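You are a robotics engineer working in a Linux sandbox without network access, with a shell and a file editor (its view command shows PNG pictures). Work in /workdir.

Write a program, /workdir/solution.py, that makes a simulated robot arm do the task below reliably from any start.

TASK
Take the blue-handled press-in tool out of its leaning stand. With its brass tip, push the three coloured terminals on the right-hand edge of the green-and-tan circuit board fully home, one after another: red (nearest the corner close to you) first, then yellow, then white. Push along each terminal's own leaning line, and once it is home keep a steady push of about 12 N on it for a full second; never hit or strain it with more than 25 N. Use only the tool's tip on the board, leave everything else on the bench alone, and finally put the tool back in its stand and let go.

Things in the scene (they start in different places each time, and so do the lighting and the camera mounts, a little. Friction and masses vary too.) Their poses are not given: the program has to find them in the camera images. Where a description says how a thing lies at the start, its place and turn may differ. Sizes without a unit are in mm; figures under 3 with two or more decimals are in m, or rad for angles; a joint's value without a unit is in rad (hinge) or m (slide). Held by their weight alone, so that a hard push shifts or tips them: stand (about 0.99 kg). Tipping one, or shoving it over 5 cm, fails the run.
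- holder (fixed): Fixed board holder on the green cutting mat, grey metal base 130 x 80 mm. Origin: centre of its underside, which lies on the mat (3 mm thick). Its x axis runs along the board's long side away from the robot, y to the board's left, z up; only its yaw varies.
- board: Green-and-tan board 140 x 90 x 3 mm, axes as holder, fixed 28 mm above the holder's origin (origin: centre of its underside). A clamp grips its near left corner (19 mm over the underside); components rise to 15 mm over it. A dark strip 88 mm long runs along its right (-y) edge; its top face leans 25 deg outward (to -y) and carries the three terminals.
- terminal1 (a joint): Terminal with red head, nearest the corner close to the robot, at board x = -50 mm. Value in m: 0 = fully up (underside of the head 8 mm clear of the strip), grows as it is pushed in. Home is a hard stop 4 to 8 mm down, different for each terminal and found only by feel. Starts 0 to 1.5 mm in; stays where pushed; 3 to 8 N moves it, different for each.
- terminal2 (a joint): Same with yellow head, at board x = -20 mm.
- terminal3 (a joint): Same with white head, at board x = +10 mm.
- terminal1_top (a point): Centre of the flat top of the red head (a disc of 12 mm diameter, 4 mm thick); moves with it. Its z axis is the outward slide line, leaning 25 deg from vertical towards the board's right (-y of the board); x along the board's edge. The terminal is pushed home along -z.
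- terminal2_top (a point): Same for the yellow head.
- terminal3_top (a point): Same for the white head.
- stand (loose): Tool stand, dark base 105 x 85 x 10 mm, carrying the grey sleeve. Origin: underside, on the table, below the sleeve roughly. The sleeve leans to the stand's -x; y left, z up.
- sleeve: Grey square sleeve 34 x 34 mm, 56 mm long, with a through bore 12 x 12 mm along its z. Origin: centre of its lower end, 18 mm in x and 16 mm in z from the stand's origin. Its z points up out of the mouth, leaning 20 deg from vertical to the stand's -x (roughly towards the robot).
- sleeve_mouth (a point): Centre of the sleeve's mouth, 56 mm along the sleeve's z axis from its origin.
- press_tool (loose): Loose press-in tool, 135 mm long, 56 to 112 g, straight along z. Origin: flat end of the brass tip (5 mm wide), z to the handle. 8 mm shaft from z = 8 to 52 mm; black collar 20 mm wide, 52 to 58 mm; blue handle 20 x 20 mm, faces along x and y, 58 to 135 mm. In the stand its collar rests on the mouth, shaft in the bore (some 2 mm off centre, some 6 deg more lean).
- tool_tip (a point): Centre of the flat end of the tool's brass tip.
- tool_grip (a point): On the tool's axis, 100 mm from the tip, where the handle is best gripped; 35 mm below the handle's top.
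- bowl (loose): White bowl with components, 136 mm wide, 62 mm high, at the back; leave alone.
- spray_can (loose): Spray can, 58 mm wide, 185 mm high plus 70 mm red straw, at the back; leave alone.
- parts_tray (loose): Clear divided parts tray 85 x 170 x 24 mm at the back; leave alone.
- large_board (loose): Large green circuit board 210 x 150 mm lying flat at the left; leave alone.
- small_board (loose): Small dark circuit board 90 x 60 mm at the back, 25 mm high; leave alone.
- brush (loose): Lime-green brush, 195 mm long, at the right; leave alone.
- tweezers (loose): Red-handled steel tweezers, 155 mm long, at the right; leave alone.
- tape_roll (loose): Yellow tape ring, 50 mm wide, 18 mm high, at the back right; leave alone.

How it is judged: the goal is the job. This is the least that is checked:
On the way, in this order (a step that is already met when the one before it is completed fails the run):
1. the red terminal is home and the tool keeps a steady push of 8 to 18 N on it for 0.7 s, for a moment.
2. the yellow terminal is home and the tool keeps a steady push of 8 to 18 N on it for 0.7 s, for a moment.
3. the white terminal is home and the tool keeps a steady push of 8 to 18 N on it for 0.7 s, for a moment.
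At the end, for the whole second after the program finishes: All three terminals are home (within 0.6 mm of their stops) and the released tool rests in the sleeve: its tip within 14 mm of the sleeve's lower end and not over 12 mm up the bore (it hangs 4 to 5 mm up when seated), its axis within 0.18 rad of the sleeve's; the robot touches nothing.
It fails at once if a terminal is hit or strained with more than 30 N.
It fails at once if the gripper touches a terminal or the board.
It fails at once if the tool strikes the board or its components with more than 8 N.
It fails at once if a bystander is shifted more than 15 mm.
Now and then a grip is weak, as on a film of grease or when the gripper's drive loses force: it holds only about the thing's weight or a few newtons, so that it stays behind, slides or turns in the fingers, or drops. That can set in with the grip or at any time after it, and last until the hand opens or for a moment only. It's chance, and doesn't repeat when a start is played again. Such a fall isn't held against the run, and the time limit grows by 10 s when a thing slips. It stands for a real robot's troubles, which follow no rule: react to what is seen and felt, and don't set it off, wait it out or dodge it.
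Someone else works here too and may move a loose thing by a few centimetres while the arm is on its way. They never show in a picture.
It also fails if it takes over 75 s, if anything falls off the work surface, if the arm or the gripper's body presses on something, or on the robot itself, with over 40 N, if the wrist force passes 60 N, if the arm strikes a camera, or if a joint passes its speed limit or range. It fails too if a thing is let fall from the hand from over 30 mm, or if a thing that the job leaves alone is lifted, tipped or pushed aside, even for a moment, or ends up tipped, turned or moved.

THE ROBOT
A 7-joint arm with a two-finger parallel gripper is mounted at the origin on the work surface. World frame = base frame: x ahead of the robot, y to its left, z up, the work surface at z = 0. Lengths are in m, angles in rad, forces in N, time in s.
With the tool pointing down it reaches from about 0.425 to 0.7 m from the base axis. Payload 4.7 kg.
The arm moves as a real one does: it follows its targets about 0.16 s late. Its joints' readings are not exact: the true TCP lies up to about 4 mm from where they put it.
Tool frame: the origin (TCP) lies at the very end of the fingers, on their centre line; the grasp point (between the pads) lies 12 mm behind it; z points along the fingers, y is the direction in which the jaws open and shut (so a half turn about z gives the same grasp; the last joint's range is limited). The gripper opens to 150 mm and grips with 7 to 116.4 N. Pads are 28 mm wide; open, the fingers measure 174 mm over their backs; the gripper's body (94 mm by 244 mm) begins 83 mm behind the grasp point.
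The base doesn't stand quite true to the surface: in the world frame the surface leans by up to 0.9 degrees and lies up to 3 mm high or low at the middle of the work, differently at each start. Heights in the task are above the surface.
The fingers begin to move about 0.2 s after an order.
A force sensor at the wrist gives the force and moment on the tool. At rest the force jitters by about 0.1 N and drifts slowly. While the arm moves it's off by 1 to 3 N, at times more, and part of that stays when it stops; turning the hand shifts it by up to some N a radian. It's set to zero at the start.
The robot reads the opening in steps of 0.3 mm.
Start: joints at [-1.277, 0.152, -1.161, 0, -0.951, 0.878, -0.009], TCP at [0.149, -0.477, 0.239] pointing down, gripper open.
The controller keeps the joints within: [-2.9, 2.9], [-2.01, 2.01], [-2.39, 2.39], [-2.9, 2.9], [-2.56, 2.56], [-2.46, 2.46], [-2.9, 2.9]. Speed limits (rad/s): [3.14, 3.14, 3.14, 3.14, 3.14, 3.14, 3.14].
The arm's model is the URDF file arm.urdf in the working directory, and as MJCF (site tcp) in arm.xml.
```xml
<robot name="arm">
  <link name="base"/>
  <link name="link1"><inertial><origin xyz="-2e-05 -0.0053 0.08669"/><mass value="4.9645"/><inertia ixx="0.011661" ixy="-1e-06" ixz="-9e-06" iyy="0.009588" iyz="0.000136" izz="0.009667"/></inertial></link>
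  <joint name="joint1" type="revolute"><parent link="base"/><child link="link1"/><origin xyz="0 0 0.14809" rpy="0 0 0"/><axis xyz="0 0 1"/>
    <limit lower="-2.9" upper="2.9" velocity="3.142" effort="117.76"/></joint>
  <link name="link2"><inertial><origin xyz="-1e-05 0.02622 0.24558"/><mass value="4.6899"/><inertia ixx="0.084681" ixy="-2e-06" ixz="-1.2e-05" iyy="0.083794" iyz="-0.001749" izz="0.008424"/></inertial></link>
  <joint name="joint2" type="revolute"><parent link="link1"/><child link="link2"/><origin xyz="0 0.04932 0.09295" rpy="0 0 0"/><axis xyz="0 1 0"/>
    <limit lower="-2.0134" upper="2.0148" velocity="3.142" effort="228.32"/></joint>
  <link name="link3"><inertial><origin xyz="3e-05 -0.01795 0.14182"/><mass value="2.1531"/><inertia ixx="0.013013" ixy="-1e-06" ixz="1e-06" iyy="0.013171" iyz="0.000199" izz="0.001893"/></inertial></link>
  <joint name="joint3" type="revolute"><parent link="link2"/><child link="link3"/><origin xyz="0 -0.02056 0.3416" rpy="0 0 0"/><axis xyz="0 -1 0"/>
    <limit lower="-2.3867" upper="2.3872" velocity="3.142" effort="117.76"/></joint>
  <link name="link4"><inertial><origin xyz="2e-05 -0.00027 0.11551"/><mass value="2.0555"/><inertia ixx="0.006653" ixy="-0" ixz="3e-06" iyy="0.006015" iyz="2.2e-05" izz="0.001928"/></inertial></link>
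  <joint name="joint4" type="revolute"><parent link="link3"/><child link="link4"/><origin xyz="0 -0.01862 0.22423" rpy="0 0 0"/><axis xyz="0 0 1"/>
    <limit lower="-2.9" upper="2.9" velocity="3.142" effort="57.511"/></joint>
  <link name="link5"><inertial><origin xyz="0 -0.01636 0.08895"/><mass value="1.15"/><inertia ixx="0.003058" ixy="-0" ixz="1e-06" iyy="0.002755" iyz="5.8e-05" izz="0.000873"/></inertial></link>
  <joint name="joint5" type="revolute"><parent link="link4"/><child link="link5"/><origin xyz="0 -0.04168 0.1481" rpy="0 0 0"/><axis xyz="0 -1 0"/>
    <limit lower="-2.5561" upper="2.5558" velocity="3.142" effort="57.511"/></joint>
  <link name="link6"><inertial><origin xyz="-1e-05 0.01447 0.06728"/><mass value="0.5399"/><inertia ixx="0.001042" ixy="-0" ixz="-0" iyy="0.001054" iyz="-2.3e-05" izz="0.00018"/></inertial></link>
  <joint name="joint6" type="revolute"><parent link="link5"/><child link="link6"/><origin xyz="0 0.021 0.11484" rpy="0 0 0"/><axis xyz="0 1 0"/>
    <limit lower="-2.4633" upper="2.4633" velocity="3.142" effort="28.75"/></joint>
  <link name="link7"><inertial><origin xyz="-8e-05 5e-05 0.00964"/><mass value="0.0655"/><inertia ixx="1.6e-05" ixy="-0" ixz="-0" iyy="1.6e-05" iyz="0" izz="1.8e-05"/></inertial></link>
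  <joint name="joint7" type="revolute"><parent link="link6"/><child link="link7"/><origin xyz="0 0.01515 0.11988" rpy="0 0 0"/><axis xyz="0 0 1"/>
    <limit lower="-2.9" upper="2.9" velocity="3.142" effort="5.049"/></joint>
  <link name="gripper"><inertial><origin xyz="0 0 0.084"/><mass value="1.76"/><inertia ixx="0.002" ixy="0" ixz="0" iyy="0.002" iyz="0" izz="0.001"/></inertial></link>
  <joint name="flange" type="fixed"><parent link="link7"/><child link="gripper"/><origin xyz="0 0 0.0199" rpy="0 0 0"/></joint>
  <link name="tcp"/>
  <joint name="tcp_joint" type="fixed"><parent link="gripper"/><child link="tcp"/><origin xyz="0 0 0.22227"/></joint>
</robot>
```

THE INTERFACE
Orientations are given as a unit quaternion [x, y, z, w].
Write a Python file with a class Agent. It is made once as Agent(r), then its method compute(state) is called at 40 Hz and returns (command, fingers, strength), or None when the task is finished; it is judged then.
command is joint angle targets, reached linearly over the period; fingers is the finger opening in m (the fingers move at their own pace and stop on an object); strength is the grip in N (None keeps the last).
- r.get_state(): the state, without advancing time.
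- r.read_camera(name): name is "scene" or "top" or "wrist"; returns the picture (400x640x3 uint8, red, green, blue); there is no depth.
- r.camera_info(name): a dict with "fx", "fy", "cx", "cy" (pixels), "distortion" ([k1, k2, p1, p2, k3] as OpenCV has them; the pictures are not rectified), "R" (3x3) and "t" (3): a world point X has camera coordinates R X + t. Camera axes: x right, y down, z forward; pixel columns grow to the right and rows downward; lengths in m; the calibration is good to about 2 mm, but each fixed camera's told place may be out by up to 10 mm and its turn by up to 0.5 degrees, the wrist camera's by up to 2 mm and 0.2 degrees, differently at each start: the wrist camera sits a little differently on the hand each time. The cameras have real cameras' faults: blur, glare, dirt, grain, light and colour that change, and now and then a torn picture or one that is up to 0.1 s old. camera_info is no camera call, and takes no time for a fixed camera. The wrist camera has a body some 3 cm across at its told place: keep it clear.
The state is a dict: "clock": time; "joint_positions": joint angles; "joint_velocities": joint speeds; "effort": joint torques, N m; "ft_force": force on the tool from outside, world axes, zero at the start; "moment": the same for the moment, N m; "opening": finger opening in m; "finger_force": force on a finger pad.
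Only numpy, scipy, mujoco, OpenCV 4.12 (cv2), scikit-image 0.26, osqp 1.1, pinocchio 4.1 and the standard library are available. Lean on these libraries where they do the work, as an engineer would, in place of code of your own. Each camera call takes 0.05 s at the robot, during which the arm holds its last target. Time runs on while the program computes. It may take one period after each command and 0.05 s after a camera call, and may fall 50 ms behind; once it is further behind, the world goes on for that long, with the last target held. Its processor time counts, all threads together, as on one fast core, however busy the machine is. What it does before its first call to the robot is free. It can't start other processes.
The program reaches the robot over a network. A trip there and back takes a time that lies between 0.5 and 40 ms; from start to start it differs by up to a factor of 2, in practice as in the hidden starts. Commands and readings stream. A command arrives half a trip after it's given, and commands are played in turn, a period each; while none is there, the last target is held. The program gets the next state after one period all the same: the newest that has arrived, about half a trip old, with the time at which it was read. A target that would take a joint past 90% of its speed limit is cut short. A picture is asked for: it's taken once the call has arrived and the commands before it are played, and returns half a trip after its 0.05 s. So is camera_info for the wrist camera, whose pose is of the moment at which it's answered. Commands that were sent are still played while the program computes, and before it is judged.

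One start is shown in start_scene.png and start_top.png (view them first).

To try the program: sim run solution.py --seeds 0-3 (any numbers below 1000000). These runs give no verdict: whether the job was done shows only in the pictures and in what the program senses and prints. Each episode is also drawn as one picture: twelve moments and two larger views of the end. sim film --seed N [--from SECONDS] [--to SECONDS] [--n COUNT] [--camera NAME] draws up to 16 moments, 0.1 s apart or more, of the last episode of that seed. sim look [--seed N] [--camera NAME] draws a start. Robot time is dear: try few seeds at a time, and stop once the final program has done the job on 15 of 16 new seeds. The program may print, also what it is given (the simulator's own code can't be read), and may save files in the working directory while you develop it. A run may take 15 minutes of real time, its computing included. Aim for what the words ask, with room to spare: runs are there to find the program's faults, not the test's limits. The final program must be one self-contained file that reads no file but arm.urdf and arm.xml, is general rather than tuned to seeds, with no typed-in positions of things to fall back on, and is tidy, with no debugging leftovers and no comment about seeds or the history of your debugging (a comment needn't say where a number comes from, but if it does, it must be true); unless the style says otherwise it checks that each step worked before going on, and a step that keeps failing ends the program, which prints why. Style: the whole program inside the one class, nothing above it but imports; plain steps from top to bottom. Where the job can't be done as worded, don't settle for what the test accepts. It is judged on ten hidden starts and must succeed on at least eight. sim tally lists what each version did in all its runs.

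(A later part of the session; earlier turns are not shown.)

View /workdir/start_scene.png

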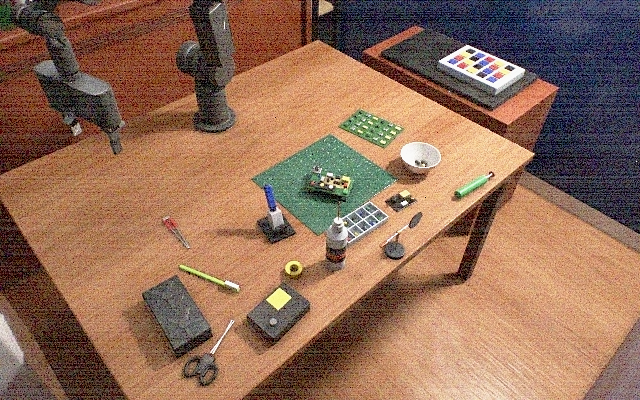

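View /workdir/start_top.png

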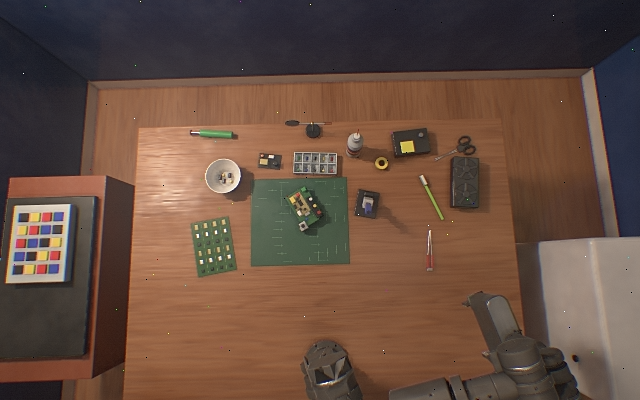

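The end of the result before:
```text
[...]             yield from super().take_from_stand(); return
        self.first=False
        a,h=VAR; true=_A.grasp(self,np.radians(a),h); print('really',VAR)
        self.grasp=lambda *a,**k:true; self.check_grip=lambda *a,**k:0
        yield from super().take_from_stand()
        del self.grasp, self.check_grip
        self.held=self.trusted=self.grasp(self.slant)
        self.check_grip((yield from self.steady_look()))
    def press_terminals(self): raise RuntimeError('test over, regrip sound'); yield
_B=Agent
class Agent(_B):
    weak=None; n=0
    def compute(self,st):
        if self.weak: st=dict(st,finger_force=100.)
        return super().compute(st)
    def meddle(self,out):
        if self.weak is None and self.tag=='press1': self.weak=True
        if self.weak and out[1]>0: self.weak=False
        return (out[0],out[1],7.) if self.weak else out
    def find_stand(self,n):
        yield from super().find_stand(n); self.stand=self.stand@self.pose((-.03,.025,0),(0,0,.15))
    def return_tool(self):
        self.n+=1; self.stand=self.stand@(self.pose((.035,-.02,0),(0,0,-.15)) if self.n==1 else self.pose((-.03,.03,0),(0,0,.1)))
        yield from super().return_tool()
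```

```bash
cd /workdir && cp solution.py dev/sol_before_final.py && cat > dev/e20.py <<'EOF'
from ed import *
rep('''        self.slipped = False        # whether the tool has moved in the present grip
''','''        self.fresh = False          # whether the present grip has yet to be looked at
        self.slipped = False        # whether the tool has, or may have, moved in the present grip
''')
rep('''        self.state = state
        try:
            next''','''        self.sense(state)
        try:
            next''')
rep('''    def say(self, text):''','''    def sense(self, state):
        self.state = state
        if self.holding() and state["finger_force"] < 0.6 * self.grip:
            self.distrust_grip("the grip has gone weak")

    def say(self, text):''')
rep('''        self.state = self.r.get_state()
        second''','''        self.sense(self.r.get_state())
        second''')
rep('''        return self.holding() and not self.slipped and self.state["finger_force"] > 0.3 * self.FIRM
''','''        return self.holding() and not self.slipped

    def distrust_grip(self, reason):
        if not self.slipped:
            self.say(reason)
        self.slipped = True
''')
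rep('''            self.slipped = True
            self.say("the tool has slipped in the fingers")
''','''            self.distrust_grip("the tool has slipped in the fingers")
''')
rep('''        self.check_grip((yield from self.steady_look()), fresh=True)

    def take_from_bench''','''        self.check_grip((yield from self.steady_look()))

    def take_from_bench''')
rep('''        yield from self.move(self.up(0.13) @ hand, 1.2)
        self.check_grip((yield from self.steady_look()), fresh=True)
''','''        yield from self.move(self.up(0.1) @ hand, 1.1)
''')
rep('yield from self.swing(self.up(0.13) @ hand)','yield from self.swing(self.up(0.1) @ hand)')
rep('self.room([hand, self.up(0.13) @ hand])','self.room([hand, self.up(0.1) @ hand])')
rep('''            hand[2, 3] += max(0, self.place(tool, self.handle_part[0])[:, 2].min() + 0.002 - self.place(hand, self.fingers)[:, 2].min())
''','''            hand[2, 3] += max(0, floor - self.place(hand, self.fingers)[:, 2].min())
''')
rep('''        for twist, (slant, height) in''','''        floor = self.place(tool, self.handle_part[0])[:, 2].min() + 0.002
        for twist, (slant, height) in''')
rep('''            self.check_grip(near)
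''','')
rep('def check_grip(self, view, fresh=False, pushed=False):','def check_grip(self, view, pushed=False):')
rep('''        before, pixel = self.held, self.sight_tip(view)
''','''        before, pixel = self.held, self.sight_tip(view)
        fresh, self.fresh = self.fresh, False
''')
rep('self.held, self.slipped = grasp.copy(), False','self.held, self.fresh, self.slipped = grasp.copy(), True, False')
rep('''and height > -0.012 and self.holding():''','''and height > -0.012 and self.grip_is_sound():''')
rep('''        if abs(touch) >= 0.005:
            self.say("the tip did not meet the head where it was seen")
            return False
''','''        if abs(touch) >= 0.005:
            self.distrust_grip("the tip did not meet the head where it was seen")
        if not self.grip_is_sound():
            return False
''')
rep('''        if self.terminals:
            yield from self.swing(''','''        if any(terminal.travel for terminal in self.terminals):
            yield from self.swing(''')
rep('''                if self.slipped and depth < np.inf:
                    self.measure_on_rim(''','''                if depth < np.inf:
                    self.slipped = True
                    self.measure_on_rim(''')
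save()
EOF
PYTHONPATH=dev python dev/e20.py; ls -t dev/run_*.pkl | head -30; cat dev/qs.py; sed -n 688,712p solution.py; sim tally | tail -30
```

```bash
cd /workdir && cat > dev/ff.py <<'EOF'
import pickle,glob,os,numpy as np
for f in sorted(glob.glob('dev/run_*.pkl'),key=os.path.getmtime)[-26:]:
    try: L,_=pickle.load(open(f,'rb'))
    except Exception as e: print(f,e); continue
    t=np.array([l[0]['clock'] for l in L]); F=np.array([l[0]['finger_force'] for l in L]); o=np.array([l[0]['opening'] for l in L])
    h=(o>.012)&(o<.03)
    i=np.argmax(F>80)
    low=h&(F<85); low[:i]=0
    segs=np.split(np.where(low)[0],np.where(np.diff(np.where(low)[0])>1)[0]+1)
    print(f,'T %.0f'%t[-1],'close',F[i-3:i+8].round(),[(round(t[s[0]],1),round(t[s[-1]],1),round(F[s].min()),L[s[0]][2]) for s in segs if len(s)])
EOF
python dev/ff.py
```

```text
dev/run_86741.pkl
dev/run_20450.pkl
dev/run_18805.pkl
dev/run_40357.pkl
dev/run_70607.pkl
dev/run_64817.pkl
dev/run_70937.pkl
dev/run_25136.pkl
dev/run_96677.pkl
dev/run_39790.pkl
dev/run_27648.pkl
dev/run_35369.pkl
dev/run_21056.pkl
dev/run_66960.pkl
dev/run_69899.pkl
dev/run_60118.pkl
dev/run_77927.pkl
dev/run_08813.pkl
dev/run_91113.pkl
import sys,re,collections
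for i in sys.argv[1:]:
    d=collections.defaultdict(list); L=open(f'dev/run_{i}.txt').read().splitlines(); best={}
    for l in L:
        w=l.split()
        if w[1]=='tip': d['tip'].append(float(w[2])); n=re.findall(r'[\d.]+',l); d['drow'].append(round(float(n[3])-float(n[5]),1) if len(n)==6 else None)
        elif w[1] in('track_stand','inspect_stand'): best[w[0],w[1]]=max(best.get((w[0],w[1]),0),float(w[2][1:]))
        else: d[w[1]].append(float(w[2][1:]))
    for (t,k),q in best.items(): d[k].append(q)
    print(i,{k:(min(v) if k!='drow' else v) for k,v in d.items()},L[0].split('at')[1])
        return (met[..., 0] @ (x * x - y * y) + met[..., 1] @ (2 * x * y)) / len(x)

    def spot_row(self, view):
        """A red, a yellow and a white spot 30 mm apart with dark between. Returns the middle one's pose."""
        rgb, clear, points = self.plan_view(view, (*self.board[:2], 0.05), (0.11, 0.11), 0.001)
        r, g, b = cv2.split(cv2.GaussianBlur(rgb, (0, 0), 2))
        disc = cv2.getStructuringElement(cv2.MORPH_ELLIPSE, (19, 19))
        spots = [clear * cv2.morphologyEx(np.maximum(colour, 0), cv2.MORPH_TOPHAT, disc)
                 for colour in (r - np.maximum(g, b), np.minimum(r, g) - b, np.minimum(r, b))]

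        def along(image, mm, yaw):
            return cv2.warpAffine(image, np.array([[1, 0, -mm * np.cos(yaw)], [0, 1, -mm * np.sin(yaw)]]), r.shape)

        found = []
        for yaw in np.arange(-1.4, 1.4, 0.04):
            gaps = np.maximum(along(r, -15, yaw), along(r, 15, yaw))
            score = np.prod([np.clip(along(r, mm, yaw) - gaps, 0, along(spot, mm, yaw))
                             for spot, mm in zip(spots, (-30, 0, 30))], axis=0)
            found.append((score.max(), score.argmax(), yaw))
        _, index, yaw = max(found)
        return self.leaning(points[index], yaw) @ self.up(0.002)

    def sight_tip(self, view):
        """The pixel at the end of the shaft that rises from behind the bracket, or None.

versions 1-2: 5 runs
version 3, dev/p2.py: 2 runs, on seeds 2-3; peak wrist force 16 N, highest fall 0 mm, largest shift of a thing to be left alone 0 mm
version 4, dev/p3.py: 4 runs, on seeds 4-7; peak wrist force 16 N, highest fall 0 mm, largest shift of a thing to be left alone 0 mm
version 5, dev/p4.py: 4 runs, on seeds 4-7; peak wrist force 15 N, highest fall 154 mm, largest shift of a thing to be left alone 0 mm
version 6, dev/p4.py: 6 runs, on seeds 8-13; peak wrist force 15 N, highest fall 0 mm, largest shift of a thing to be left alone 0 mm
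version 7, dev/p5.py: 1 runs, on seeds 14; peak wrist force 7 N, highest fall 0 mm, largest shift of a thing to be left alone 0 mm
version 8, dev/p5.py: 1 runs, on seeds 15; peak wrist force 10 N, highest fall 0 mm, largest shift of a thing to be left alone 0 mm
version 9, dev/p5.py: 1 runs, on seeds 16; peak wrist force 10 N, highest fall 0 mm, largest shift of a thing to be left alone 0 mm
version 10, dev/p5.py: 3 runs, on seeds 17-19; peak wrist force 15 N, highest fall 24 mm, largest shift of a thing to be left alone 0 mm
version 11, dev/p6.py: 1 runs, on seeds 20; peak wrist force 8 N, highest fall 0 mm, largest shift of a thing to be left alone 0 mm
version 12, dev/p7.py: 12 runs, on seeds 18-29; peak wrist force 5 N, highest fall 0 mm, largest shift of a thing to be left alone 0 mm
version 13, dev/p5.py: 3 runs, on seeds 17-19; peak wrist force 15 N, highest fall 21 mm, largest shift of a thing to be left alone 0 mm
version 14, dev/p6.py: 1 runs, on seeds 20; peak wrist force 15 N, highest fall 0 mm, largest shift of a thing to be left alone 0 mm
The program as it stands hasn't run.
```

```text
dev/run_91113.pkl T 55 close [] [(np.float64(6.9), np.float64(53.2), 0, 'close')]
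dev/run_08813.pkl T 53 close [] [(np.float64(6.7), np.float64(51.0), 0, 'close')]
dev/run_77927.pkl T 40 close [  0.   0.   0. 100. 100. 100. 100. 100. 100. 100. 100.] [(np.float64(39.1), np.float64(39.2), 0, 'return_tool')]
dev/run_60118.pkl T 42 close [  0.   0.   1. 100. 100. 100. 100. 100. 100. 100. 100.] [(np.float64(40.6), np.float64(40.6), 0, 'return_tool')]
dev/run_69899.pkl T 58 close [  0.   0.   0. 100. 100. 100. 100. 100. 100. 100. 100.] [(np.float64(15.2), np.float64(17.9), 7, 'in'), (np.float64(18.2), np.float64(18.2), 0, 'return_tool'), (np.float64(30.5), np.float64(30.5), 0, 'take_from_bench')]
dev/run_66960.pkl T 54 close [  0.   0.   0. 100. 100. 100. 100. 100. 100. 100. 100.] [(np.float64(7.1), np.float64(15.2), 0, 'take_from_stand'), (np.float64(19.0), np.float64(19.0), 0, 'take_from_stand'), (np.float64(53.0), np.float64(53.0), 0, 'return_tool')]
dev/run_21056.pkl T 42 close [  0.   0.   0. 100. 100. 100. 100. 100. 100. 100. 100.] [(np.float64(40.5), np.float64(40.6), 0, 'return_tool')]
dev/run_35369.pkl T 42 close [  0.   0.   0. 100. 100. 100. 100. 100. 100. 100. 100.] [(np.float64(40.2), np.float64(40.3), 0, 'return_tool')]
dev/run_27648.pkl T 41 close [  0.   0.   1. 100. 100. 100. 100. 100. 100. 100. 100.] [(np.float64(40.1), np.float64(40.1), 0, 'return_tool')]
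dev/run_39790.pkl T 42 close [ 0.  0.  0. 99. 99. 99. 99. 99. 99. 99. 99.] [(np.float64(41.0), np.float64(41.1), 0, 'return_tool')]
dev/run_96677.pkl T 41 close [  0.   0.   0. 100. 100. 100. 100. 100. 100. 100.  75.] [(np.float64(6.6), np.float64(7.0), 16, 'take_from_stand'), (np.float64(40.0), np.float64(40.0), 0, 'return_tool')]
dev/run_25136.pkl T 43 close [  0.   0.   0. 100. 100. 100. 100. 100. 100. 100. 100.] [(np.float64(41.4), np.float64(41.4), 0, 'return_tool')]
dev/run_70937.pkl T 26 close [  0.   0.   0. 100. 100. 100. 100. 100. 100. 100. 100.] [(np.float64(7.4), np.float64(20.7), 0, 'take_from_stand'), (np.float64(24.6), np.float64(24.6), 0, 'take_from_stand')]
dev/run_64817.pkl T 26 close [ 0.  0.  0. 99. 99. 99. 99. 99. 99. 99. 99.] [(np.float64(8.4), np.float64(8.5), 8, 'take_from_stand'), (np.float64(17.9), np.float64(19.7), 7, 'in'), (np.float64(19.9), np.float64(20.0), 0, 'return_tool'), (np.float64(23.9), np.float64(24.0), 0, 'take_from_stand')]
dev/run_70607.pkl T 27 close [  0.   0.   0. 100. 100. 100. 100. 100. 100. 100. 100.] [(np.float64(19.6), np.float64(21.4), 7, 'in'), (np.float64(21.7), np.float64(21.7), 0, 'return_tool'), (np.float64(25.6), np.float64(25.6), 0, 'take_from_stand')]
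dev/run_40357.pkl T 28 close [  0.   0.   0. 100. 100. 100. 100. 100. 100. 100. 100.] [(np.float64(9.4), np.float64(9.4), 56, 'return_tool')]
dev/run_18805.pkl T 29 close [  0.   0.   1. 100. 100. 100. 100. 100. 100. 100. 100.] [(np.float64(21.6), np.float64(22.0), 0, 'press1'), (np.float64(23.6), np.float64(23.6), 0, 'take_from_bench')]
dev/run_20450.pkl T 74 close [  0.   0.   1. 100. 100. 100. 100. 100. 100. 100. 100.] [(np.float64(20.2), np.float64(20.7), 0, 'press1'), (np.float64(22.2), np.float64(22.3), 0, 'take_from_bench'), (np.float64(32.3), np.float64(32.4), 0, 'take_from_bench'), (np.float64(44.0), np.float64(44.1), 7, 'in'), (np.float64(44.3), np.float64(44.4), 0, 'return_tool'), (np.float64(48.4), np.float64(48.4), 0, 'take_from_stand'), (np.float64(73.2), np.float64(73.2), 0, 'return_tool')]
dev/run_86741.pkl T 62 close [  0.   0.   0. 100. 100. 100. 100. 100. 100. 100. 100.] [(np.float64(37.8), np.float64(37.8), 0, 'return_tool'), (np.float64(41.8), np.float64(41.8), 0, 'take_from_stand'), (np.float64(60.8), np.float64(60.8), 0, 'return_tool')]
```

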